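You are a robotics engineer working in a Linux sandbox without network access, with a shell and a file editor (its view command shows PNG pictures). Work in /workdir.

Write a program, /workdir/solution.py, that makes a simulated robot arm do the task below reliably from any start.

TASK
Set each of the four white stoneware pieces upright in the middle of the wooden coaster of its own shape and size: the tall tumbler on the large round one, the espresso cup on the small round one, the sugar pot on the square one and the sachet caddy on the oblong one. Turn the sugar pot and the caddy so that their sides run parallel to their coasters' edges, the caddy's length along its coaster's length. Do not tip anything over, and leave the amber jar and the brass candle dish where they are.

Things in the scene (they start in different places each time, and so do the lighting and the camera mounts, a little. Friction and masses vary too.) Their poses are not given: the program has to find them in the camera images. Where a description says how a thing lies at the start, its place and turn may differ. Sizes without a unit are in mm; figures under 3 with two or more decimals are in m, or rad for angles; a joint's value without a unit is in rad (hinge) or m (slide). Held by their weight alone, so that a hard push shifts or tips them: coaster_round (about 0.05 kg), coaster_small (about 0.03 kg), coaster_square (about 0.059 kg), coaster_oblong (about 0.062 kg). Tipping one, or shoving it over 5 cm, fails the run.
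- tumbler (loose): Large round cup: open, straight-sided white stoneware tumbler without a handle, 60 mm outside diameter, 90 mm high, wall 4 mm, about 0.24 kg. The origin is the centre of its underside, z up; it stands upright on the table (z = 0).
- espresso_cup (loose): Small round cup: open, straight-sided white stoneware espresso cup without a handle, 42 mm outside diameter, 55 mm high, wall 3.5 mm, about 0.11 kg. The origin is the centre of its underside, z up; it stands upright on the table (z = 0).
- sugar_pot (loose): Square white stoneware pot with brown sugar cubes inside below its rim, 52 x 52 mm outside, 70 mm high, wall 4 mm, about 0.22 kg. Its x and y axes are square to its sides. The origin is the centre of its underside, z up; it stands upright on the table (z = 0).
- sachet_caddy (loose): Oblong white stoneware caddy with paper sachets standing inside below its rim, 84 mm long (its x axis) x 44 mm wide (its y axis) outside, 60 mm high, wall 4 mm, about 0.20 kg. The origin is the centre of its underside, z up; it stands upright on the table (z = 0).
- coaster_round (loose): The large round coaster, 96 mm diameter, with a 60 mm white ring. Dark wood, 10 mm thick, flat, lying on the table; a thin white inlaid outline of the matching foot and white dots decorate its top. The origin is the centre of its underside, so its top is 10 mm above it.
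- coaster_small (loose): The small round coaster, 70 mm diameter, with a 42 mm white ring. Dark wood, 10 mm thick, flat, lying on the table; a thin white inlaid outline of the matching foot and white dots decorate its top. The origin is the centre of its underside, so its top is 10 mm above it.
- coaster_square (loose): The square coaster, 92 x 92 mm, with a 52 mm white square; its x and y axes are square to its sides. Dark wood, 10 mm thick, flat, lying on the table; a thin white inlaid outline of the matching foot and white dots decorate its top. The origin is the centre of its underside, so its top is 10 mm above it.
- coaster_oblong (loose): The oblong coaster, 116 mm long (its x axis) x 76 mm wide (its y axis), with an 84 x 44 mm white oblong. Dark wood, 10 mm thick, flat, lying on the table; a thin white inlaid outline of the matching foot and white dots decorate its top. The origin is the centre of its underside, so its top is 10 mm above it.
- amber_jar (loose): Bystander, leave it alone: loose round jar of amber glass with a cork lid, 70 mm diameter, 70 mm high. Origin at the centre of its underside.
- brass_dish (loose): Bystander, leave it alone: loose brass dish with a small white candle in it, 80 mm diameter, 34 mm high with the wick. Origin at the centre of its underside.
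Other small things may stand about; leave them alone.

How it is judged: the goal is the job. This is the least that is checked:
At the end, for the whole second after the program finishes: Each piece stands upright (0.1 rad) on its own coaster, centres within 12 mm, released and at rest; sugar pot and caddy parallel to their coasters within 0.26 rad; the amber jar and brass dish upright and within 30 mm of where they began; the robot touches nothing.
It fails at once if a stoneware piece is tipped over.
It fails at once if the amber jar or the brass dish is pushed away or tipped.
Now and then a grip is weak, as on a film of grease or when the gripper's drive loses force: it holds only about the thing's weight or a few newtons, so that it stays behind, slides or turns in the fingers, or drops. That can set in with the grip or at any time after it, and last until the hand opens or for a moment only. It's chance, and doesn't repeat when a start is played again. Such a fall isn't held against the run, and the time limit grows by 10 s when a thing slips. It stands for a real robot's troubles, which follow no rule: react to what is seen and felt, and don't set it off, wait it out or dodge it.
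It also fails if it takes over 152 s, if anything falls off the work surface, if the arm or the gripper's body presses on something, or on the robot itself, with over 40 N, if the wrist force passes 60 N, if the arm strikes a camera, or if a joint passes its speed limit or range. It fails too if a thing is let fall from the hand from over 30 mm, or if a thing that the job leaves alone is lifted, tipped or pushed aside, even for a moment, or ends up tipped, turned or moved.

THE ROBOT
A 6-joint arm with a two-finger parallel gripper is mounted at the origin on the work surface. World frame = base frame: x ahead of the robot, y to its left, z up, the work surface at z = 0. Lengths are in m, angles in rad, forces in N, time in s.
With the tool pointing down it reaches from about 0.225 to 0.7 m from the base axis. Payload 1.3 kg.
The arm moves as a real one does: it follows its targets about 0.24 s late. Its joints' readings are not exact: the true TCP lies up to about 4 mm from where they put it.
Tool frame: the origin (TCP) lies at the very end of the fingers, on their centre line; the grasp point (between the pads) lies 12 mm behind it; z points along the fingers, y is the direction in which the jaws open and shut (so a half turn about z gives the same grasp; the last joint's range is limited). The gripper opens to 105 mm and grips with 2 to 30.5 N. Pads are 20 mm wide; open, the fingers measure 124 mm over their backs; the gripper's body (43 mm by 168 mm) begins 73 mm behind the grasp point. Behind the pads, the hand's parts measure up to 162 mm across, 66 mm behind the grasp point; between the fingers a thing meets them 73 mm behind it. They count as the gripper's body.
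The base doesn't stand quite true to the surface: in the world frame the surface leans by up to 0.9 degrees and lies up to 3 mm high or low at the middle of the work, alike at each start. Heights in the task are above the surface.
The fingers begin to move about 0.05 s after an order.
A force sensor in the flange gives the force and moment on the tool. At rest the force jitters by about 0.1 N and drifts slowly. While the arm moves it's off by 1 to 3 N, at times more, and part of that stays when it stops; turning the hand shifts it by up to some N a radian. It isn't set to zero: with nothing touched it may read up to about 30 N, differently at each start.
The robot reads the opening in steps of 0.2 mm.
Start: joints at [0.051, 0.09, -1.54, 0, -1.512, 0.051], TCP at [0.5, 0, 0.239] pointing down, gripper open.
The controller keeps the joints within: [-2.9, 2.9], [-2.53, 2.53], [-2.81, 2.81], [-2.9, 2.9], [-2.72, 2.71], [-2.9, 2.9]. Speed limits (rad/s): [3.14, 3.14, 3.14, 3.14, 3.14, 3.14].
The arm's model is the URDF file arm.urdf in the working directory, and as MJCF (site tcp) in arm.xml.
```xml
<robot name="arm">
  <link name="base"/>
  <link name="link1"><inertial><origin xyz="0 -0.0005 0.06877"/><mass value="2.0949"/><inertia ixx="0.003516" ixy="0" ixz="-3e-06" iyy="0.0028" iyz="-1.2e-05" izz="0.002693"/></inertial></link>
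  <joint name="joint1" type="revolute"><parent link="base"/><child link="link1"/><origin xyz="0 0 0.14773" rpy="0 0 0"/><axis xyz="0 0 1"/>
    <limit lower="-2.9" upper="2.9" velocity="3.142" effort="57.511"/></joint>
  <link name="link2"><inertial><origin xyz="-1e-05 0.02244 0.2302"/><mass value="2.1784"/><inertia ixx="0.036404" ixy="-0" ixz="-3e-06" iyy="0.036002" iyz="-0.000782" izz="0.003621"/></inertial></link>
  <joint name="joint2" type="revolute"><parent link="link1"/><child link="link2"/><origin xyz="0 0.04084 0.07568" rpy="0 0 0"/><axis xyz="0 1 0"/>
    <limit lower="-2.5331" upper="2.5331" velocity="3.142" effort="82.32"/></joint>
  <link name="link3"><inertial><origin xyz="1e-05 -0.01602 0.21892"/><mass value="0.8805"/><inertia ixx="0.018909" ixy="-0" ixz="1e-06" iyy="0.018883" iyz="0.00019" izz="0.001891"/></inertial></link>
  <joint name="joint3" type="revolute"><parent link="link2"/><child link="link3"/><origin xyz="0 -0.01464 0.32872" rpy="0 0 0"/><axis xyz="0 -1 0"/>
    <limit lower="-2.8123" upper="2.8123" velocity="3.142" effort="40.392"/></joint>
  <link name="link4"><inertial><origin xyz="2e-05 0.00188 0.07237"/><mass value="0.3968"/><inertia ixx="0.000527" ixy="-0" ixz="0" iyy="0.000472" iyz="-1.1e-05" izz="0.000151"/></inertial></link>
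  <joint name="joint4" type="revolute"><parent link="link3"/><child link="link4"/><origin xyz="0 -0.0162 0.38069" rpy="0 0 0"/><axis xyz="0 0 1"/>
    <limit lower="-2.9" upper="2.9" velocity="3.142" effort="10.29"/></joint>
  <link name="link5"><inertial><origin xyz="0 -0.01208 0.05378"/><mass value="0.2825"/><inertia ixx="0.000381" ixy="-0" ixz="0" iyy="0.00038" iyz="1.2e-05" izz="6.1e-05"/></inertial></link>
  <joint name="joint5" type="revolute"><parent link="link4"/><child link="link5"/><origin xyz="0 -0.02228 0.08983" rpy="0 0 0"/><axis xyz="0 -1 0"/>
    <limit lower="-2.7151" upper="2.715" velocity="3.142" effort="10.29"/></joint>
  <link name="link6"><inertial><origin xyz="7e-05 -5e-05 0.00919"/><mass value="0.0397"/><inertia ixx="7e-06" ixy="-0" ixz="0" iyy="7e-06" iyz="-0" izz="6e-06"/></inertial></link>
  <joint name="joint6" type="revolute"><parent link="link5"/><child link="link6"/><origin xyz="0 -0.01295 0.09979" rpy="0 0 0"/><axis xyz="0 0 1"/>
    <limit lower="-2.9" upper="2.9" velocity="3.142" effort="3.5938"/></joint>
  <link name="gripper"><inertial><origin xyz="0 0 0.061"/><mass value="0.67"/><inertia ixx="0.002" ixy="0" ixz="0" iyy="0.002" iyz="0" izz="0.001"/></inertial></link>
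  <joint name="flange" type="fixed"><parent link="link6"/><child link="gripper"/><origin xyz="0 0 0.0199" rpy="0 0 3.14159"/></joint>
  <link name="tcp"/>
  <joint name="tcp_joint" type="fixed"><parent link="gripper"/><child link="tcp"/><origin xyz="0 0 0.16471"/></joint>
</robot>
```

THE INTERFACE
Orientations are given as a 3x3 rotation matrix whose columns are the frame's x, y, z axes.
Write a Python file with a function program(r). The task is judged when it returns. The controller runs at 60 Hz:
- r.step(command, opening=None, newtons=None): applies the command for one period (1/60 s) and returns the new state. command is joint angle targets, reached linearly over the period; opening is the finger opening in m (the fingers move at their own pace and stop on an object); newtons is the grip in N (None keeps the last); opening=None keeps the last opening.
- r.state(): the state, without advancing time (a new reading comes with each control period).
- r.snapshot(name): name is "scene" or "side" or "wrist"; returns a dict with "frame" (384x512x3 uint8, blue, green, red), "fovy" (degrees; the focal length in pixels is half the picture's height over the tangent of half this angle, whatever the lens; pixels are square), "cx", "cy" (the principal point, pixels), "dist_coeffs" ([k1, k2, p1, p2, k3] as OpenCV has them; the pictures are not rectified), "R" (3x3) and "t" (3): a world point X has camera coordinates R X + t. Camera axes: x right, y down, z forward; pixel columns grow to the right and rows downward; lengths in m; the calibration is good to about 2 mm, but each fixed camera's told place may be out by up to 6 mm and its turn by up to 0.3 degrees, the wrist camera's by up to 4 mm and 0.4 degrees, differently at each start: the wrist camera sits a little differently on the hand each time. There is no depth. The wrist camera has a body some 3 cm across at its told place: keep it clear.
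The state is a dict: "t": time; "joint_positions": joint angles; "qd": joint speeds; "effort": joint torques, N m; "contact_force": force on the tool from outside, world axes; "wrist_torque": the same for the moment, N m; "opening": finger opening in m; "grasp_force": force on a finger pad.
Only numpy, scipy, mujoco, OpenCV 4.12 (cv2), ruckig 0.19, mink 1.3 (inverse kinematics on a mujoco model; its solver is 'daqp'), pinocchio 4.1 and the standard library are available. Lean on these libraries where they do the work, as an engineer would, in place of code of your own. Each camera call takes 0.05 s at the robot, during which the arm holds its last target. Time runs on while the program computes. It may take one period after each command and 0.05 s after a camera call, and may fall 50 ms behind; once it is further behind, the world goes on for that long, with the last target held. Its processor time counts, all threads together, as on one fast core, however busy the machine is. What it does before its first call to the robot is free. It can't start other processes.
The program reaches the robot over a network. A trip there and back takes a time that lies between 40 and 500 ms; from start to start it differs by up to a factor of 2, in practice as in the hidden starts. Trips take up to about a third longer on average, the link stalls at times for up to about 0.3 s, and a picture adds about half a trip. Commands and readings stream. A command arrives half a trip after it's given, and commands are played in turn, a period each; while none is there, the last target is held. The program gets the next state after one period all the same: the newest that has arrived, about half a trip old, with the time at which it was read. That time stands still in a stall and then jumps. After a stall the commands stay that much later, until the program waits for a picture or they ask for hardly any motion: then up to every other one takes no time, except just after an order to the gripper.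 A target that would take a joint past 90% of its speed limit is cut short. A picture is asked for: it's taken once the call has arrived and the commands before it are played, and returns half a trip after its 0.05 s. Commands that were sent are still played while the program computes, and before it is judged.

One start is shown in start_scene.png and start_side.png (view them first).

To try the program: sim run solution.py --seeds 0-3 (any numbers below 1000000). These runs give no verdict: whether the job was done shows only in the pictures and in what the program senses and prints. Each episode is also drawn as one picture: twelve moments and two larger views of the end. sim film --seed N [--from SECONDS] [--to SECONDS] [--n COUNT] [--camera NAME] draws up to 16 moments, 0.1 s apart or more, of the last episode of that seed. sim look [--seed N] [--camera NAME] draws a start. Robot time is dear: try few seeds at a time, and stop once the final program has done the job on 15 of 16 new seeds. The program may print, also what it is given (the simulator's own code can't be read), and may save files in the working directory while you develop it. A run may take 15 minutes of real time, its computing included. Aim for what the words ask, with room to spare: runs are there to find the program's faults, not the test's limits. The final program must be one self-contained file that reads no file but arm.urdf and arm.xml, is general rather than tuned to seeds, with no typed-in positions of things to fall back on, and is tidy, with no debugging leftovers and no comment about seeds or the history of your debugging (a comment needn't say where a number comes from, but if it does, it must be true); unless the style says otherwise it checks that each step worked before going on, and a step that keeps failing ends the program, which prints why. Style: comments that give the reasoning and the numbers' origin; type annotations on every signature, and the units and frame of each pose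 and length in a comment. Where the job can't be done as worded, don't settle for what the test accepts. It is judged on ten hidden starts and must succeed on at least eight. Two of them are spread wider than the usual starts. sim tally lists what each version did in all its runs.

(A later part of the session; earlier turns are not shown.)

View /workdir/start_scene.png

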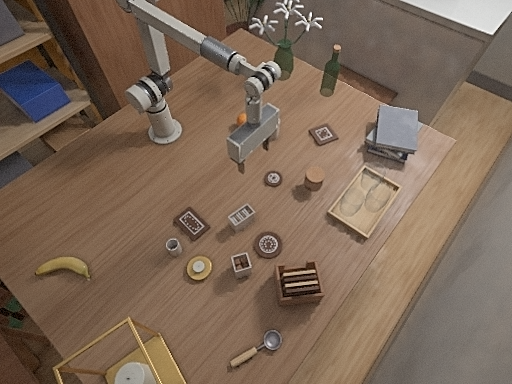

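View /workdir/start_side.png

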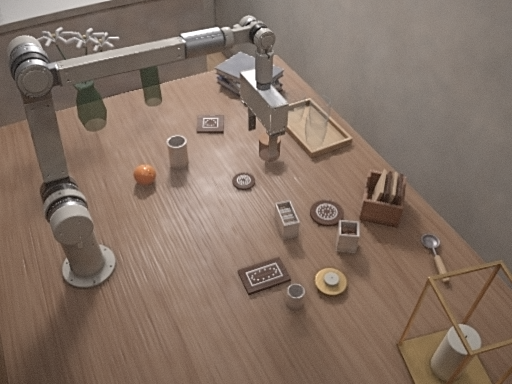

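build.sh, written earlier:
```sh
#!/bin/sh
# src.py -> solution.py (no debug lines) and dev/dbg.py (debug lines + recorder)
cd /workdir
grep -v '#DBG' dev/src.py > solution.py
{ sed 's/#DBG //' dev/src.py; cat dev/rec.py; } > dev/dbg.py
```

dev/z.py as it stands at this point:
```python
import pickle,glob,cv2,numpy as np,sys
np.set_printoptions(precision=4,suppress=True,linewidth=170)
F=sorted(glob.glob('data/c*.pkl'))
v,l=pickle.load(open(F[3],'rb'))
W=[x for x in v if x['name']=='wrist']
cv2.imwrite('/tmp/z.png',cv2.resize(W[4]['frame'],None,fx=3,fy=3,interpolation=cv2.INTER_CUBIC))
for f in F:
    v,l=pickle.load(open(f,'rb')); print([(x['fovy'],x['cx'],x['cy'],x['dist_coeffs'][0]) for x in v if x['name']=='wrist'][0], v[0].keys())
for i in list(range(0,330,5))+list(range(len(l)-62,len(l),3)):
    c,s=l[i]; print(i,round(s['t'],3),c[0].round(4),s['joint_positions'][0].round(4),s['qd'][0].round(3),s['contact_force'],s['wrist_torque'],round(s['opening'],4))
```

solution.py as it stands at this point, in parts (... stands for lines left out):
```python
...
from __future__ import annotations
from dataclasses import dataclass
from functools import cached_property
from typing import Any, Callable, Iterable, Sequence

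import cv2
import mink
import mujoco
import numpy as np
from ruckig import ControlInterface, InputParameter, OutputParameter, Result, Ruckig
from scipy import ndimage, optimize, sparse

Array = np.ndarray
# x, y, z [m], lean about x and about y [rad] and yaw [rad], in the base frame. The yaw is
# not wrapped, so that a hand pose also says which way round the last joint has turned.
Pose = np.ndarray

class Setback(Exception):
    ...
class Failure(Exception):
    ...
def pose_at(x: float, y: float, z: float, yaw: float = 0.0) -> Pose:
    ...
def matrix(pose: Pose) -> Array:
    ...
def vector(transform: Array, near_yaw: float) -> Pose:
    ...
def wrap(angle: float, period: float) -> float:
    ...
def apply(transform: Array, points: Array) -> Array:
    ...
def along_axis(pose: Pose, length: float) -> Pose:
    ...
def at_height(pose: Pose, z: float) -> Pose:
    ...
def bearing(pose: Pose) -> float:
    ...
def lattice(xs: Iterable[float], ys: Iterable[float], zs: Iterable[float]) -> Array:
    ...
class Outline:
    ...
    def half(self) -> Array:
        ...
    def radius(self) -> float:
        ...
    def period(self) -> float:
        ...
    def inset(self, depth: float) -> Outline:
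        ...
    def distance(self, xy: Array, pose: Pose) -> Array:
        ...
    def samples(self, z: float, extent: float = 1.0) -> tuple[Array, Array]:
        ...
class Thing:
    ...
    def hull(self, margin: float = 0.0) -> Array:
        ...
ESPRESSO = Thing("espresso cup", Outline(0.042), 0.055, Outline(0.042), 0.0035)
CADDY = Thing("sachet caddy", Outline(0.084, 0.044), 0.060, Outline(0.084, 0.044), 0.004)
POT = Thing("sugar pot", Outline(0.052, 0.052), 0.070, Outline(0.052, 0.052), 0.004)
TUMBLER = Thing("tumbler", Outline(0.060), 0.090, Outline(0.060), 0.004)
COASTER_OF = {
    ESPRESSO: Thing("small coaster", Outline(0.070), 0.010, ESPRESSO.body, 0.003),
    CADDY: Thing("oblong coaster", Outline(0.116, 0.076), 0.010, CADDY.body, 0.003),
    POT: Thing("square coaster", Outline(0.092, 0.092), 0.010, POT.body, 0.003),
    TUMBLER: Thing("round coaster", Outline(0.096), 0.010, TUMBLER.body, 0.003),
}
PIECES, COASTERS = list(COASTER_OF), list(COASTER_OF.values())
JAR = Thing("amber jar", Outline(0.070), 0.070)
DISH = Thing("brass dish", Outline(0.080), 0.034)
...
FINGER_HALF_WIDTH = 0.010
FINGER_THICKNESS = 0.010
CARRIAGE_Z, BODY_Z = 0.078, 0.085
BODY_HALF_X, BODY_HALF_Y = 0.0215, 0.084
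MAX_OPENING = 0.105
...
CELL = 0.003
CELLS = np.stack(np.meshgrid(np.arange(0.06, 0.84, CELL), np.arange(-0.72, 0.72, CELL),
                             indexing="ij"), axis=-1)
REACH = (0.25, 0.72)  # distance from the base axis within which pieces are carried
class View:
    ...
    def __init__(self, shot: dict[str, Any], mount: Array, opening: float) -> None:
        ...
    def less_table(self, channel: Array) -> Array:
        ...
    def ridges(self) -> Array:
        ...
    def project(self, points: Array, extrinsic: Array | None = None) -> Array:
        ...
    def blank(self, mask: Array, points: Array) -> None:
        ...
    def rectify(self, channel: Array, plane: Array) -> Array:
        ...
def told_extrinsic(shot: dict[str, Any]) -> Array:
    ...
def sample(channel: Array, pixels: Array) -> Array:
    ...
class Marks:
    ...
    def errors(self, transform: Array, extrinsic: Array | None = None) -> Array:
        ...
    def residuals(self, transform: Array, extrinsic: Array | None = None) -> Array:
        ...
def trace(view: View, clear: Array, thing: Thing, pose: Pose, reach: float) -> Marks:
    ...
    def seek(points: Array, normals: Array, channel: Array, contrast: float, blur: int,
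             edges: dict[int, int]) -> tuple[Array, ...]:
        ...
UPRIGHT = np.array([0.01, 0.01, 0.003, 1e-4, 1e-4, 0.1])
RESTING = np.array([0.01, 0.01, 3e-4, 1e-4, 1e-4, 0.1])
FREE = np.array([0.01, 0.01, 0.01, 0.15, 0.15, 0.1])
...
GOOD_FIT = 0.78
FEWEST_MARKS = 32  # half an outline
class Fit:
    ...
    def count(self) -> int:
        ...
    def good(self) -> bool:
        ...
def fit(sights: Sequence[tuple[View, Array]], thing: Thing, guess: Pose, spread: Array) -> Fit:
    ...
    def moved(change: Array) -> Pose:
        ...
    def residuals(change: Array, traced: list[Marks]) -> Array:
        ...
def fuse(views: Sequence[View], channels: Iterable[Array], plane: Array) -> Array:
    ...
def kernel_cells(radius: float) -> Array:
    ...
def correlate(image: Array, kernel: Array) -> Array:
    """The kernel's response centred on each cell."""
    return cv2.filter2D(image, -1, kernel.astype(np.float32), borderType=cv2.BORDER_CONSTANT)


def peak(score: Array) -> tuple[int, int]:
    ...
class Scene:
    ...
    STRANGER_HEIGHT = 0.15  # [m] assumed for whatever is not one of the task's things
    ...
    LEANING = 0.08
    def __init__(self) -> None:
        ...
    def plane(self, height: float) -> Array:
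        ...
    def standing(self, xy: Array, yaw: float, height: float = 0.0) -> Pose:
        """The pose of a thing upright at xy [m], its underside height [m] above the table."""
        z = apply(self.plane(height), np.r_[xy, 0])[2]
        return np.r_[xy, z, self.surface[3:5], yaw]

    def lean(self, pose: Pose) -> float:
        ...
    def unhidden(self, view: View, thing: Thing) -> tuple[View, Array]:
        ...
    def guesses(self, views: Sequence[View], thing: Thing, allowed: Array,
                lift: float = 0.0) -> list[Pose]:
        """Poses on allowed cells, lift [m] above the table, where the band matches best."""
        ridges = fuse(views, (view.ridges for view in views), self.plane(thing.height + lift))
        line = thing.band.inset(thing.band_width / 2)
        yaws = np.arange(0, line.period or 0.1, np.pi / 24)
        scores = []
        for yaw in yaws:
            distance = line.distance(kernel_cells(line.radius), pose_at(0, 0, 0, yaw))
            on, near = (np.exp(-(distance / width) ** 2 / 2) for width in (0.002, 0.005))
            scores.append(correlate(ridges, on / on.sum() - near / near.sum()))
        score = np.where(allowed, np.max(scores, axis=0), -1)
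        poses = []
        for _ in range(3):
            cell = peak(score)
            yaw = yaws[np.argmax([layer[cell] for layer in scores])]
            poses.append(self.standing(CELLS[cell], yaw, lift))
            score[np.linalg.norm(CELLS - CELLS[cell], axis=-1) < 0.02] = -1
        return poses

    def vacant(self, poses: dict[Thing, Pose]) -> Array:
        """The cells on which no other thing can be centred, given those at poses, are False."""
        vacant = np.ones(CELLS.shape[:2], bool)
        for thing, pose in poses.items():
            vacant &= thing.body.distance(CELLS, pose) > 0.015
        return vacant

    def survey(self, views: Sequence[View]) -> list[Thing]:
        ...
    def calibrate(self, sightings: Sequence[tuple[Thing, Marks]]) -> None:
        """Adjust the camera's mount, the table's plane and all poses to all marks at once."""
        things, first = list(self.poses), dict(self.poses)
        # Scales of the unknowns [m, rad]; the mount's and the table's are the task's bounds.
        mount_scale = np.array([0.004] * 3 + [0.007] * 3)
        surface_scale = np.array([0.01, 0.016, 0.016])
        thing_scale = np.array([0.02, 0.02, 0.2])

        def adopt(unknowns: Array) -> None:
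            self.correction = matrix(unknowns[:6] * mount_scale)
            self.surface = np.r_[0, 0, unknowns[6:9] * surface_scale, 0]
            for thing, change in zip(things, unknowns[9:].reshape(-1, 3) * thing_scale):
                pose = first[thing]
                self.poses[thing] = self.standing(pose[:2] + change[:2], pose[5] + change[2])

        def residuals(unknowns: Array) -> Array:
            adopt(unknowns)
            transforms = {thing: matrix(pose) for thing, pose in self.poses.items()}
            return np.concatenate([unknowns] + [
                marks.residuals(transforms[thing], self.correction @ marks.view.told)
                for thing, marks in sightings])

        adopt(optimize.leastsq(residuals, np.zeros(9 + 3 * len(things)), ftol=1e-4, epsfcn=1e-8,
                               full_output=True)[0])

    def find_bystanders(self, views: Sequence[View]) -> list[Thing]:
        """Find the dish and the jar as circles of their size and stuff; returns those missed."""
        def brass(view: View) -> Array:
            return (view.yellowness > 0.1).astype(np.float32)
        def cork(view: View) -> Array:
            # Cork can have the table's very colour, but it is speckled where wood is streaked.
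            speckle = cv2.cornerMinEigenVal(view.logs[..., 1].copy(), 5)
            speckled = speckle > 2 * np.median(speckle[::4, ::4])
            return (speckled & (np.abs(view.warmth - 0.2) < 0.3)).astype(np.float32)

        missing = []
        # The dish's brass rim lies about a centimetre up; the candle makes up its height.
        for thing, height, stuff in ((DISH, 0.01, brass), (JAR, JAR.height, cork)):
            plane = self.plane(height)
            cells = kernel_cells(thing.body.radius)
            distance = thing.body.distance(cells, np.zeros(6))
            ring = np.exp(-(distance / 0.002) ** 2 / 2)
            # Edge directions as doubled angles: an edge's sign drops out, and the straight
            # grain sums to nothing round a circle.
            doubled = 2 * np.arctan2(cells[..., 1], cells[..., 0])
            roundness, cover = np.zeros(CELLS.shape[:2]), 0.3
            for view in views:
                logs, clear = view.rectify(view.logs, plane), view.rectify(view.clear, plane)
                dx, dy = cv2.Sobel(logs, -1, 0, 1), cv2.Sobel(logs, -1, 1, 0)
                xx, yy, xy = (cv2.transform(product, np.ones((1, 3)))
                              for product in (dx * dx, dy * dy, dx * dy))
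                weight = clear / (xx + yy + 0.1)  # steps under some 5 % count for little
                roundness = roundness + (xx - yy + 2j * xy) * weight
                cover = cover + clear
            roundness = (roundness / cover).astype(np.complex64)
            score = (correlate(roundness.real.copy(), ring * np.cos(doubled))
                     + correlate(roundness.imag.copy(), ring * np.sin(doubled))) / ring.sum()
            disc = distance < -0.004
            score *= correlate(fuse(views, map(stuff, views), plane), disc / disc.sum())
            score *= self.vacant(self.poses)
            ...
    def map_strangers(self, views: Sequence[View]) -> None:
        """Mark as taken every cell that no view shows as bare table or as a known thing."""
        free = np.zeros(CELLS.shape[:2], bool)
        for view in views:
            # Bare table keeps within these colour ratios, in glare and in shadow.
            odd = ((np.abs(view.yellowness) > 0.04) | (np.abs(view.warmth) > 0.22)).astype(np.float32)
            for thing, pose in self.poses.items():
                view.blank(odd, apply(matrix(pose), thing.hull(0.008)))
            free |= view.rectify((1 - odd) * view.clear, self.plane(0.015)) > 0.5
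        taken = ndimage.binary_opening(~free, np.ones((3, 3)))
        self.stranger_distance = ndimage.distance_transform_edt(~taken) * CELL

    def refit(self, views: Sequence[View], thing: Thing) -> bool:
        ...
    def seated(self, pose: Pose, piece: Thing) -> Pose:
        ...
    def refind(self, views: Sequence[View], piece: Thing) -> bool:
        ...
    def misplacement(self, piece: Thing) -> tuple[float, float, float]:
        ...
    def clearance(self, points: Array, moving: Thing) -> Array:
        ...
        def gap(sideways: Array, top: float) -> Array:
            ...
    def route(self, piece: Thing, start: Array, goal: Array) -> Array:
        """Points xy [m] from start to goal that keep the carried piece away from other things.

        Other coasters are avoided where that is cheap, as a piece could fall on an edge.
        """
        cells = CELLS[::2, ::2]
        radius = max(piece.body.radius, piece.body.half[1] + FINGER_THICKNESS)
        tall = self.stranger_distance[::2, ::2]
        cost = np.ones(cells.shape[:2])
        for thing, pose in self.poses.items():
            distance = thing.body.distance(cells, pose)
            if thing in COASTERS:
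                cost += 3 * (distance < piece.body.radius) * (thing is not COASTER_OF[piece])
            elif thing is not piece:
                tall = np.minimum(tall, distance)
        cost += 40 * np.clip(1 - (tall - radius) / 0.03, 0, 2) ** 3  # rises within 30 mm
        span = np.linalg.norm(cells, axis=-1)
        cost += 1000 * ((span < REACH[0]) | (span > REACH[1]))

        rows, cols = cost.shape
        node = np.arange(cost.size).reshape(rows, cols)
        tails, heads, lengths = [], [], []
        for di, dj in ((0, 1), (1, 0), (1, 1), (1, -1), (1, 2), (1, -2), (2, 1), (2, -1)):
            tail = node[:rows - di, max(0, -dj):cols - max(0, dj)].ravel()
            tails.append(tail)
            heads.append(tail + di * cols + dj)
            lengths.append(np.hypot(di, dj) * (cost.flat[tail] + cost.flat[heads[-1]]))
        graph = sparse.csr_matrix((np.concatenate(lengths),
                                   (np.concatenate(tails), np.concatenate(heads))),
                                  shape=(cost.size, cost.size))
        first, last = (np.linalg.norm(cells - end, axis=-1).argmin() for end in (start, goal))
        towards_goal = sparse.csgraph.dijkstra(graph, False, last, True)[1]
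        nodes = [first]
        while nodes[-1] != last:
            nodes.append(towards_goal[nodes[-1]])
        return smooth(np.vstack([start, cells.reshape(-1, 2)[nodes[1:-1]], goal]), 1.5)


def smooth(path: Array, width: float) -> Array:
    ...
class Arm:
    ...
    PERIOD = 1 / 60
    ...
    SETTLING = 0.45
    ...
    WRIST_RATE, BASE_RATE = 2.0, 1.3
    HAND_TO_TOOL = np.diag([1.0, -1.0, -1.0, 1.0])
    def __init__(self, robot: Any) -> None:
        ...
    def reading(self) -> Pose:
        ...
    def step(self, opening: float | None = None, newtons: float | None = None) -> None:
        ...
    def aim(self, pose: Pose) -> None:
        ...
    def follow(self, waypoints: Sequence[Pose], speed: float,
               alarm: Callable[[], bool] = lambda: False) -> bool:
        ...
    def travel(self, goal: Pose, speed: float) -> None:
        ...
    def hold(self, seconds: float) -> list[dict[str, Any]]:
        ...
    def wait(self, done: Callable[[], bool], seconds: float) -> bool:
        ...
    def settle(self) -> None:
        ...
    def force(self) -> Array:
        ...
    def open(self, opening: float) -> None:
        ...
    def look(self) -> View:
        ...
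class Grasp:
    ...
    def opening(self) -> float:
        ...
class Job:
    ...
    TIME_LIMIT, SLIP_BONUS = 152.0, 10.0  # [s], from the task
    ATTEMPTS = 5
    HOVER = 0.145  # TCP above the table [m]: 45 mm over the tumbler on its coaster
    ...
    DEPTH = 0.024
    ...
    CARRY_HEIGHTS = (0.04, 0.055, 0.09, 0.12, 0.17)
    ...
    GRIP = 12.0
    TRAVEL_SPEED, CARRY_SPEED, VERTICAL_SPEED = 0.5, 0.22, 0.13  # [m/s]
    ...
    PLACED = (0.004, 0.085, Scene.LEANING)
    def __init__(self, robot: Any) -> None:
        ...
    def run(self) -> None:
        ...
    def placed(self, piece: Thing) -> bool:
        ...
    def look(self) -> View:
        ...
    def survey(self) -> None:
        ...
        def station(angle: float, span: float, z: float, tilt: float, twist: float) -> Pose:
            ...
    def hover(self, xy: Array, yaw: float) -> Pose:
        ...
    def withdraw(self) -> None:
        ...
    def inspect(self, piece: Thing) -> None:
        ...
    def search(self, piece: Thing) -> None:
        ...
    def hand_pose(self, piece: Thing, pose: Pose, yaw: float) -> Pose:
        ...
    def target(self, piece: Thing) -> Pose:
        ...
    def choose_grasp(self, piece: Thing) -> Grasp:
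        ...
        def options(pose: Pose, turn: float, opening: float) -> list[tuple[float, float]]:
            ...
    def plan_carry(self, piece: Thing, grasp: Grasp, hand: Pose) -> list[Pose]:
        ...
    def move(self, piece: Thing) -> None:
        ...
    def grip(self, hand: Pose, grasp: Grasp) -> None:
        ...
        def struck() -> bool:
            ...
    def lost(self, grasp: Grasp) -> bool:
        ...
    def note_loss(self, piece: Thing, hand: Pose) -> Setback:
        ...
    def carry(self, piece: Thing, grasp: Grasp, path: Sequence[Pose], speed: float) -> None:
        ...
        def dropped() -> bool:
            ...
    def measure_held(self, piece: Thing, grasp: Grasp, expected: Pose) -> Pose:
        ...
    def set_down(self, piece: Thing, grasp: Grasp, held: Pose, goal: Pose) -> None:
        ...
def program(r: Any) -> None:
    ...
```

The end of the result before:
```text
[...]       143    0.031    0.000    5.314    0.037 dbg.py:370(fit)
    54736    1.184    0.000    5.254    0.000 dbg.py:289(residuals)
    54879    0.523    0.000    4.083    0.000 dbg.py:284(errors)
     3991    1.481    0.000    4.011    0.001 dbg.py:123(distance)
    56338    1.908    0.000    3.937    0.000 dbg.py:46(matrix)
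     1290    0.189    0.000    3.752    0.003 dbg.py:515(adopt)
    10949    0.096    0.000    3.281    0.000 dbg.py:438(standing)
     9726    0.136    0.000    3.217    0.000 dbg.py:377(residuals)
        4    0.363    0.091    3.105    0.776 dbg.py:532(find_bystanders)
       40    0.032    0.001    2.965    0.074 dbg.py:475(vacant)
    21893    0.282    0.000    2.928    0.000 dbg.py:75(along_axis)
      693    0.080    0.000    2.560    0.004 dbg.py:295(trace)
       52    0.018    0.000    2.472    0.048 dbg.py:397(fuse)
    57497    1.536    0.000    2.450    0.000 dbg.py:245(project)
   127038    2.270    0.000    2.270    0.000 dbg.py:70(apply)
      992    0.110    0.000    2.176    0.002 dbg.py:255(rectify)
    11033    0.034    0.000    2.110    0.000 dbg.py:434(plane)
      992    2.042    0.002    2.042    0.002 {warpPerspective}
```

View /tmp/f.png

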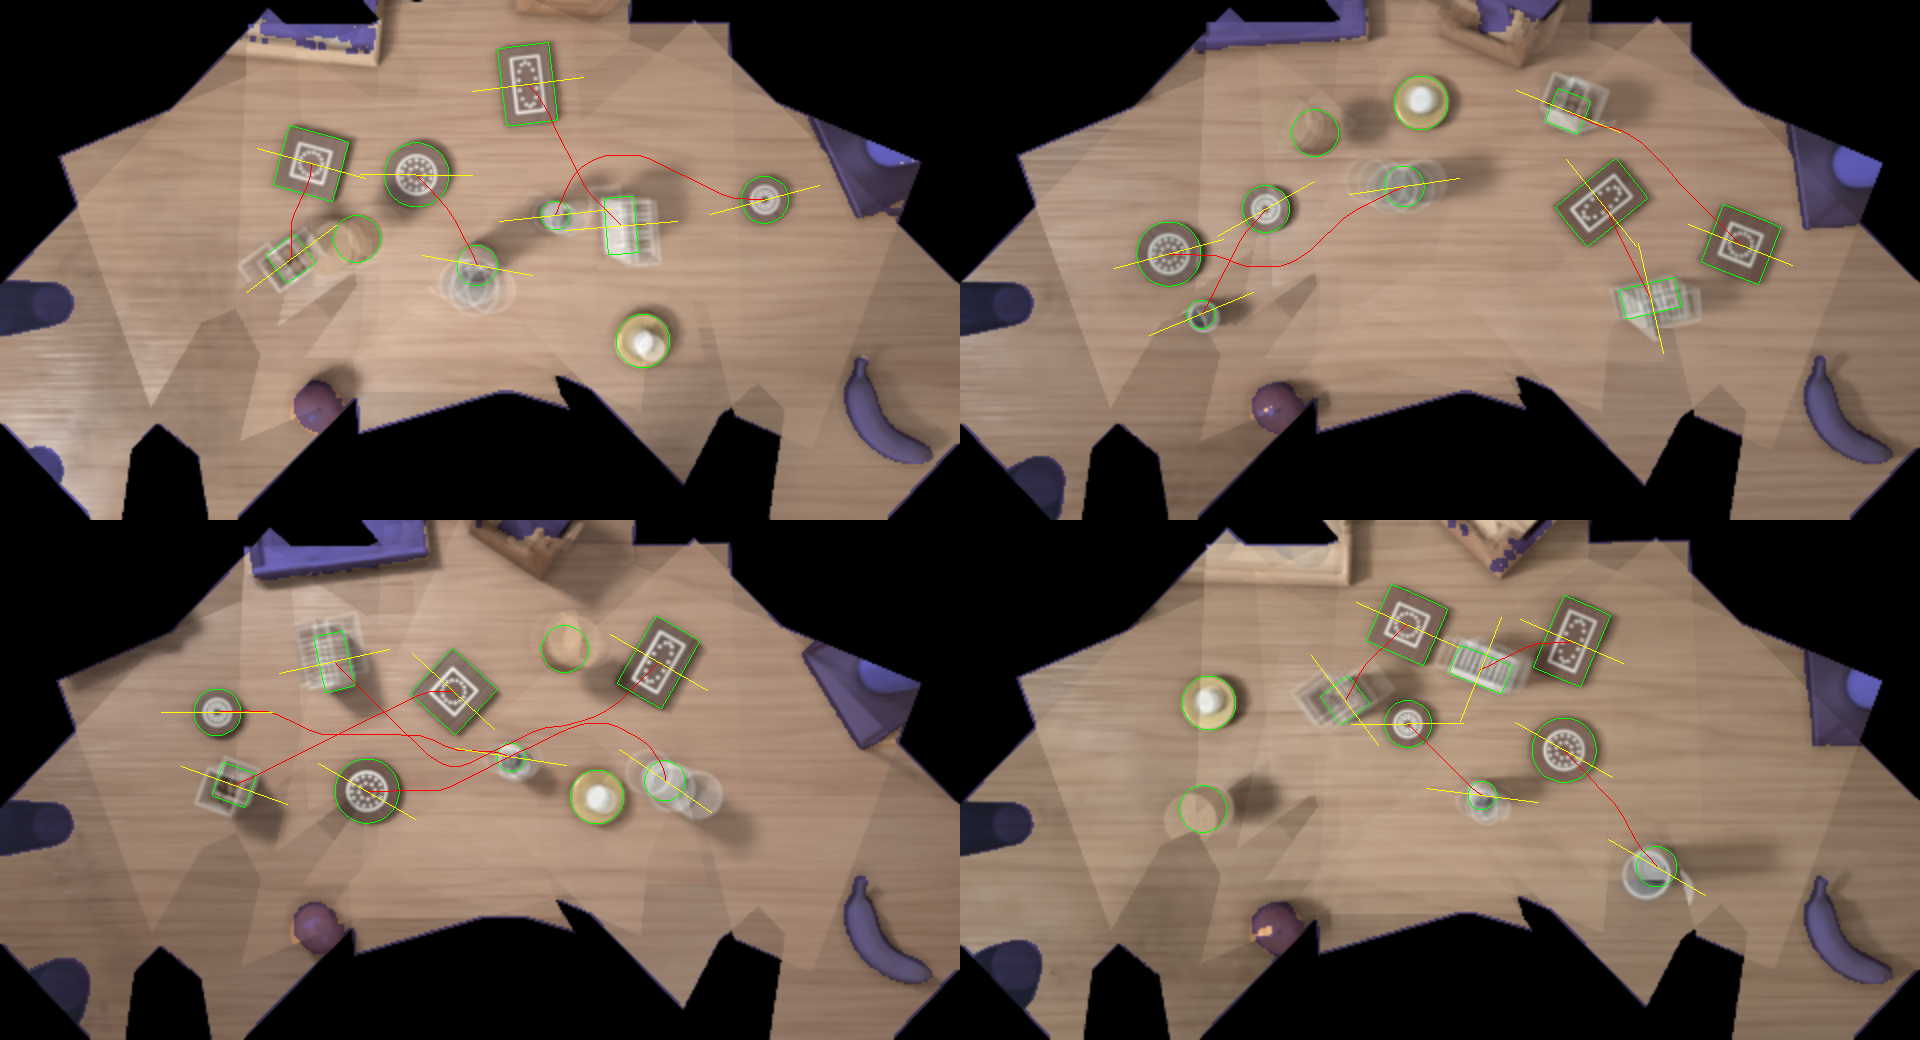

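```bash
cd /workdir; cat > dev/z.py <<'E'
import pickle,glob,cv2,numpy as np,sys
F=sorted(glob.glob('data/d*.pkl'))
out=[]
for f in (F[2],F[3]):
    v,l=pickle.load(open(f,'rb')); row=[]
    for x in ([x for x in v if x['name']=='scene'][0],[x for x in v if x['name']=='side'][0]):
        fo=192/np.tan(np.radians(x['fovy'])/2); K=np.array([[fo,0,x['cx']],[0,fo,x['cy']],[0,0,1]])
        P=lambda p:cv2.projectPoints(np.array(p,float),cv2.Rodrigues(x['R'])[0],x['t'],K,x['dist_coeffs'])[0][:,0]
        c=P([[0.8,0.08,0.04]])[0].astype(int); x0,y0=c[0]-90,c[1]-75
        im=cv2.resize(x['frame'][y0:y0+150,x0:x0+180],None,fx=5,fy=5,interpolation=cv2.INTER_CUBIC)
        for xy in ([0.78,0.15],[0.78,0.27],[0.78,-0.08]):
            for z in (0,.05,.1,.15):
                u=((P([xy+[z]])[0]-[x0,y0]+.5)*5).astype(int); cv2.circle(im,tuple(map(int,u)),3,(0,0,255),-1)
        row.append(im)
    out.append(np.hstack(row))
cv2.imwrite('/tmp/z.png',np.vstack(out))
E
python dev/z.py
```

View /tmp/z.png

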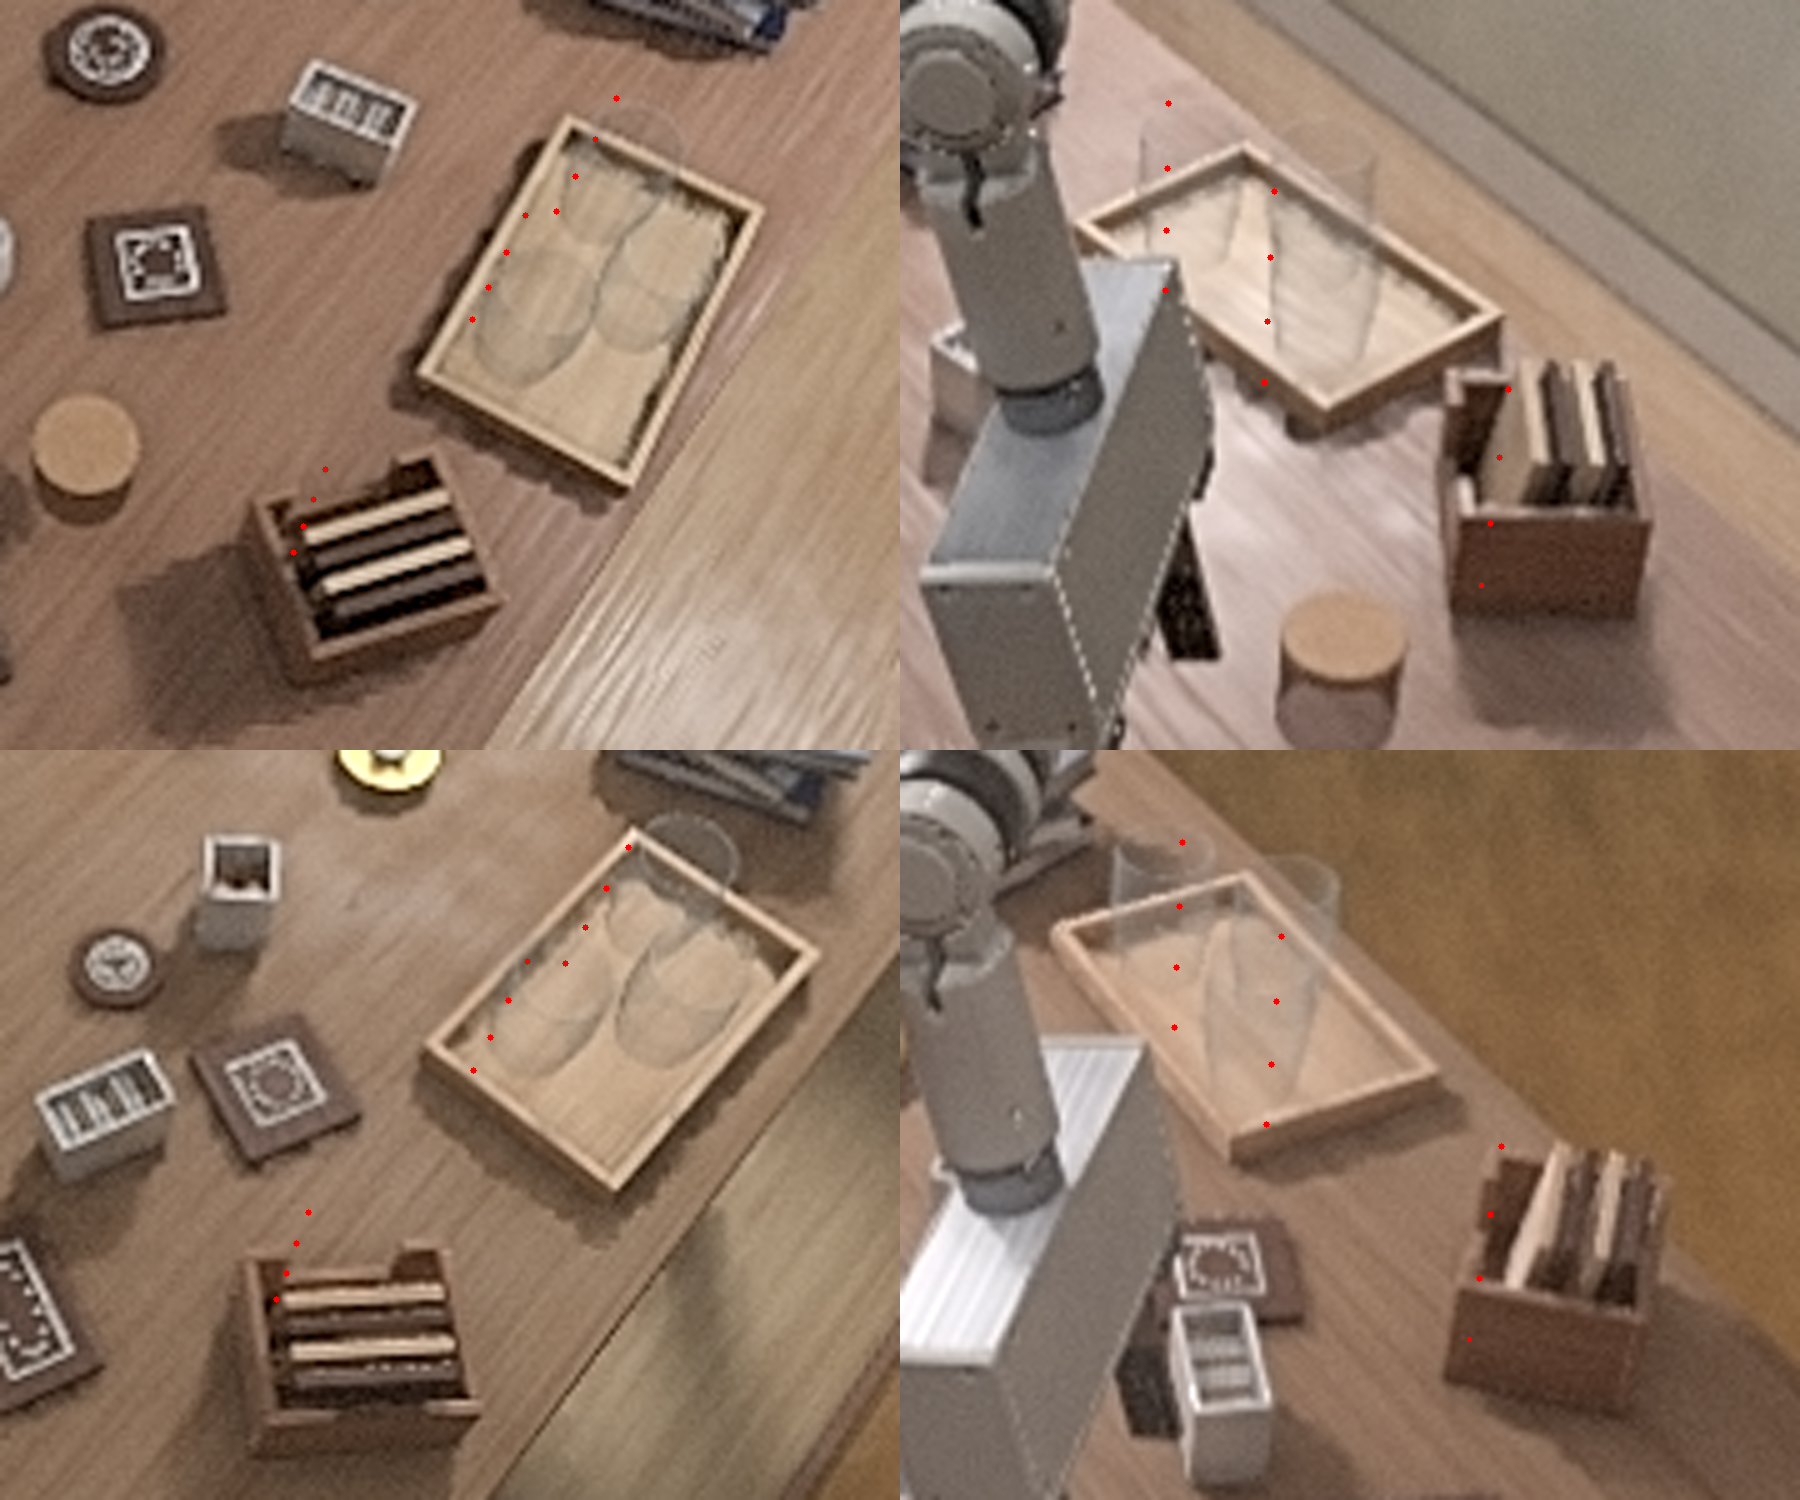

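```bash
cd /workdir; python - <<'E'
s=open('dev/src.py').read()
def rep(a,b):
    global s
    assert s.count(a)==1,(s.count(a),a); s=s.replace(a,b)
rep('''            # Bare table keeps within these colour ratios, in glare and in shadow.
            odd = ((np.abs(view.yellowness) > 0.04) | (np.abs(view.warmth) > 0.22)).astype(np.float32)
''','''            # Bare table keeps within these colour ratios, in glare and in shadow. Wooden things
            # may too, but their edges are sharper and stronger than a shadow's.
            contrast = cv2.morphologyEx(view.logs[..., 1], cv2.MORPH_GRADIENT, np.ones((7, 7)))
            odd = ((np.abs(view.yellowness) > 0.04) | (np.abs(view.warmth) > 0.22)
                   | (contrast > 0.45)).astype(np.float32)
''')
rep('''            disc = distance < -0.004
            score *= correlate(fuse(views, map(stuff, views), plane), disc / disc.sum())
''','''            # The stuff must be there on every side of the middle.
            covered = fuse(views, map(stuff, views), plane)
            halves = [(distance < -0.004) & (sign * cells[..., axis] > 0.005)
                      for sign in (-1, 1) for axis in (0, 1)]
            score *= np.min([correlate(covered, half / half.sum()) for half in halves], axis=0)
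''')
rep('''        cost += 1000 * ((span < REACH[0]) | (span > REACH[1]))
''','''        outside = np.maximum(REACH[0] - span, span + radius - REACH[1])
        cost += 1000 * np.maximum(outside, 0)
''')
rep('''    return cv2.filter2D(image, -1, kernel.astype(np.float32), borderType=cv2.BORDER_CONSTANT)''','''    return signal.fftconvolve(image, kernel[::-1, ::-1].astype(np.float32), mode="same")''')
rep("import ndimage, optimize, sparse","import ndimage, optimize, signal, sparse")
rep("np.pi / 24)\n        scores","np.pi / 18)\n        scores")
rep('''        adopt(optimize.leastsq(residuals, np.zeros(9 + 3 * len(things)), ftol=1e-4, epsfcn=1e-8,
                               full_output=True)[0])''','''        count = 9 + 3 * len(things)
        adopt(optimize.leastsq(residuals, np.zeros(count), ftol=1e-3, epsfcn=1e-8,
                               maxfev=6 * count, full_output=True)[0])''')
rep('''        def adopt(unknowns: Array) -> None:''','''        def adopt(unknowns: Array) -> None:''')
rep('''        z = apply(self.plane(height), np.r_[xy, 0])[2]
        return np.r_[xy, z, self.surface[3:5], yaw]''','''        z, about_x, about_y = self.surface[2:5]
        z += height + about_x * xy[1] - about_y * xy[0]
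        return np.array([*xy, z, about_x, about_y, yaw])''')
rep('''            vacant &= thing.body.distance(CELLS, pose) > 0.015
''','''            near = np.ix_(np.abs(CELLS[:, 0, 0] - pose[0]) < 0.1, np.abs(CELLS[0, :, 1] - pose[1]) < 0.1)
            vacant[near] &= thing.body.distance(CELLS[near], pose) > 0.015
''')
rep('''            score[np.linalg.norm(CELLS - CELLS[cell], axis=-1) < 0.02] = -1
''','''            cv2.circle(score, (int(cell[1]), int(cell[0])), round(0.02 / CELL), -1, cv2.FILLED)
''')
open('dev/src.py','w').write(s)
E
sh dev/build.sh; python dev/t4.py 'data/c*.pkl' 2>&1| grep -E 'brass|amber|data'; python dev/t4.py 'data/d*.pkl'
```

View /tmp/f.png

```text
brass dish [ 0.648 -0.039] 0.3892056576927596 0.1294188400584122
amber jar [ 0.513 -0.009] 0.4458054950980738 0.24025124278385673
data/c0_45822.pkl [] 0.17 3.16
brass dish [0.666 0.012] 0.35787508691514125 0.13893361056782788
amber jar [ 0.42  -0.006] 0.5376831245771405 0.25804147042316683
data/c1_46444.pkl [] 0.2 3.23
data/c2_48531.pkl ['sachet caddy'] 0.11 1.82
brass dish [ 0.327 -0.246] 0.34041930367348266 0.2136156542457525
amber jar [0.48  0.183] 0.4835926695743708 0.14715062839153625
data/d5917424.pkl [] 0.18 3.7
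[ 4.4968  1.4741 -0.8325  1.0573 -4.1629 -1.0796] [ 0.      0.      0.7013  7.9674 -6.1177  0.    ]
espresso cup [0.     0.1047 0.2406] height 0.04 len 0.38 0.05 0.1
sachet caddy [0.     0.0839 0.1195] height 0.04 len 0.26 0.01 0.1
sugar pot [ 0.      0.6345 -0.27  ] height 0.04 len 0.15 0.01 0.09
tumbler [ 0.     -0.1724 -0.0104] height 0.04 len 0.17 0.04 0.09
brass dish [0.687 0.027] 0.4502490544877324 0.2399269871640801
amber jar [0.639 0.186] 0.4794668411114852 0.18347594327138983
data/d5920035.pkl [] 0.23 3.5
[ 0.8656  0.7064  0.6209 -0.6254  1.2985 -2.4281] [ 0.      0.      1.8603  8.3787 -3.9983  0.    ]
espresso cup [0.     0.1329 0.2832] height 0.04 len 0.19 0.04 0.09
sachet caddy [ 0.     -1.3487 -0.8961] height 0.04 len 0.16 0.01 0.09
sugar pot [ 0.    -0.377 -0.378] height 0.04 len 0.54 0.01 0.1
tumbler [0.     0.1464 0.2261] height 0.04 len 0.39 0.02 0.11
brass dish [ 0.42 -0.18] 0.4386829770325586 0.2763114115038177
amber jar [ 0.645 -0.129] 0.5211465194305865 0.17110395707573703
data/d5920215.pkl [] 0.12 3.52
[ 4.3708 -2.194   2.6938  3.7539 -3.1379  4.0651] [ 0.      0.      3.0427  7.5153 -1.8635  0.    ]
espresso cup [0.     0.1132 0.0049] height 0.04 len 0.45 0.05 0.14
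sachet caddy [ 0.      0.2112 -0.5247] height 0.04 len 0.59 0.01 0.12
sugar pot [ 0.     -0.3458 -0.7471] height 0.04 len 0.36 0.01 0.12
tumbler [ 0.     -0.6018 -0.5209] height 0.04 len 0.51 0.05 0.12
brass dish [0.564 0.348] 0.42625932636708797 0.39862398073280525
amber jar [0.405 0.354] 0.46733831959714806 0.22428300578602423
data/d5921177.pkl [] 0.12 3.96
[ 1.4727  2.0509  1.2273  2.329  -0.0491  5.0402] [ 0.      0.      0.636   8.3268 -5.8638  0.    ]
espresso cup [ 0.     -0.1263  0.0334] height 0.04 len 0.16 0.03 0.09
sachet caddy [ 0.      1.1889 -0.3997] height 0.04 len 0.15 0.01 0.13
sugar pot [ 0.     -0.9357 -0.4157] height 0.04 len 0.15 0.01 0.13
tumbler [ 0.     -0.5217 -0.4601] height 0.04 len 0.23 0.04 0.13
```

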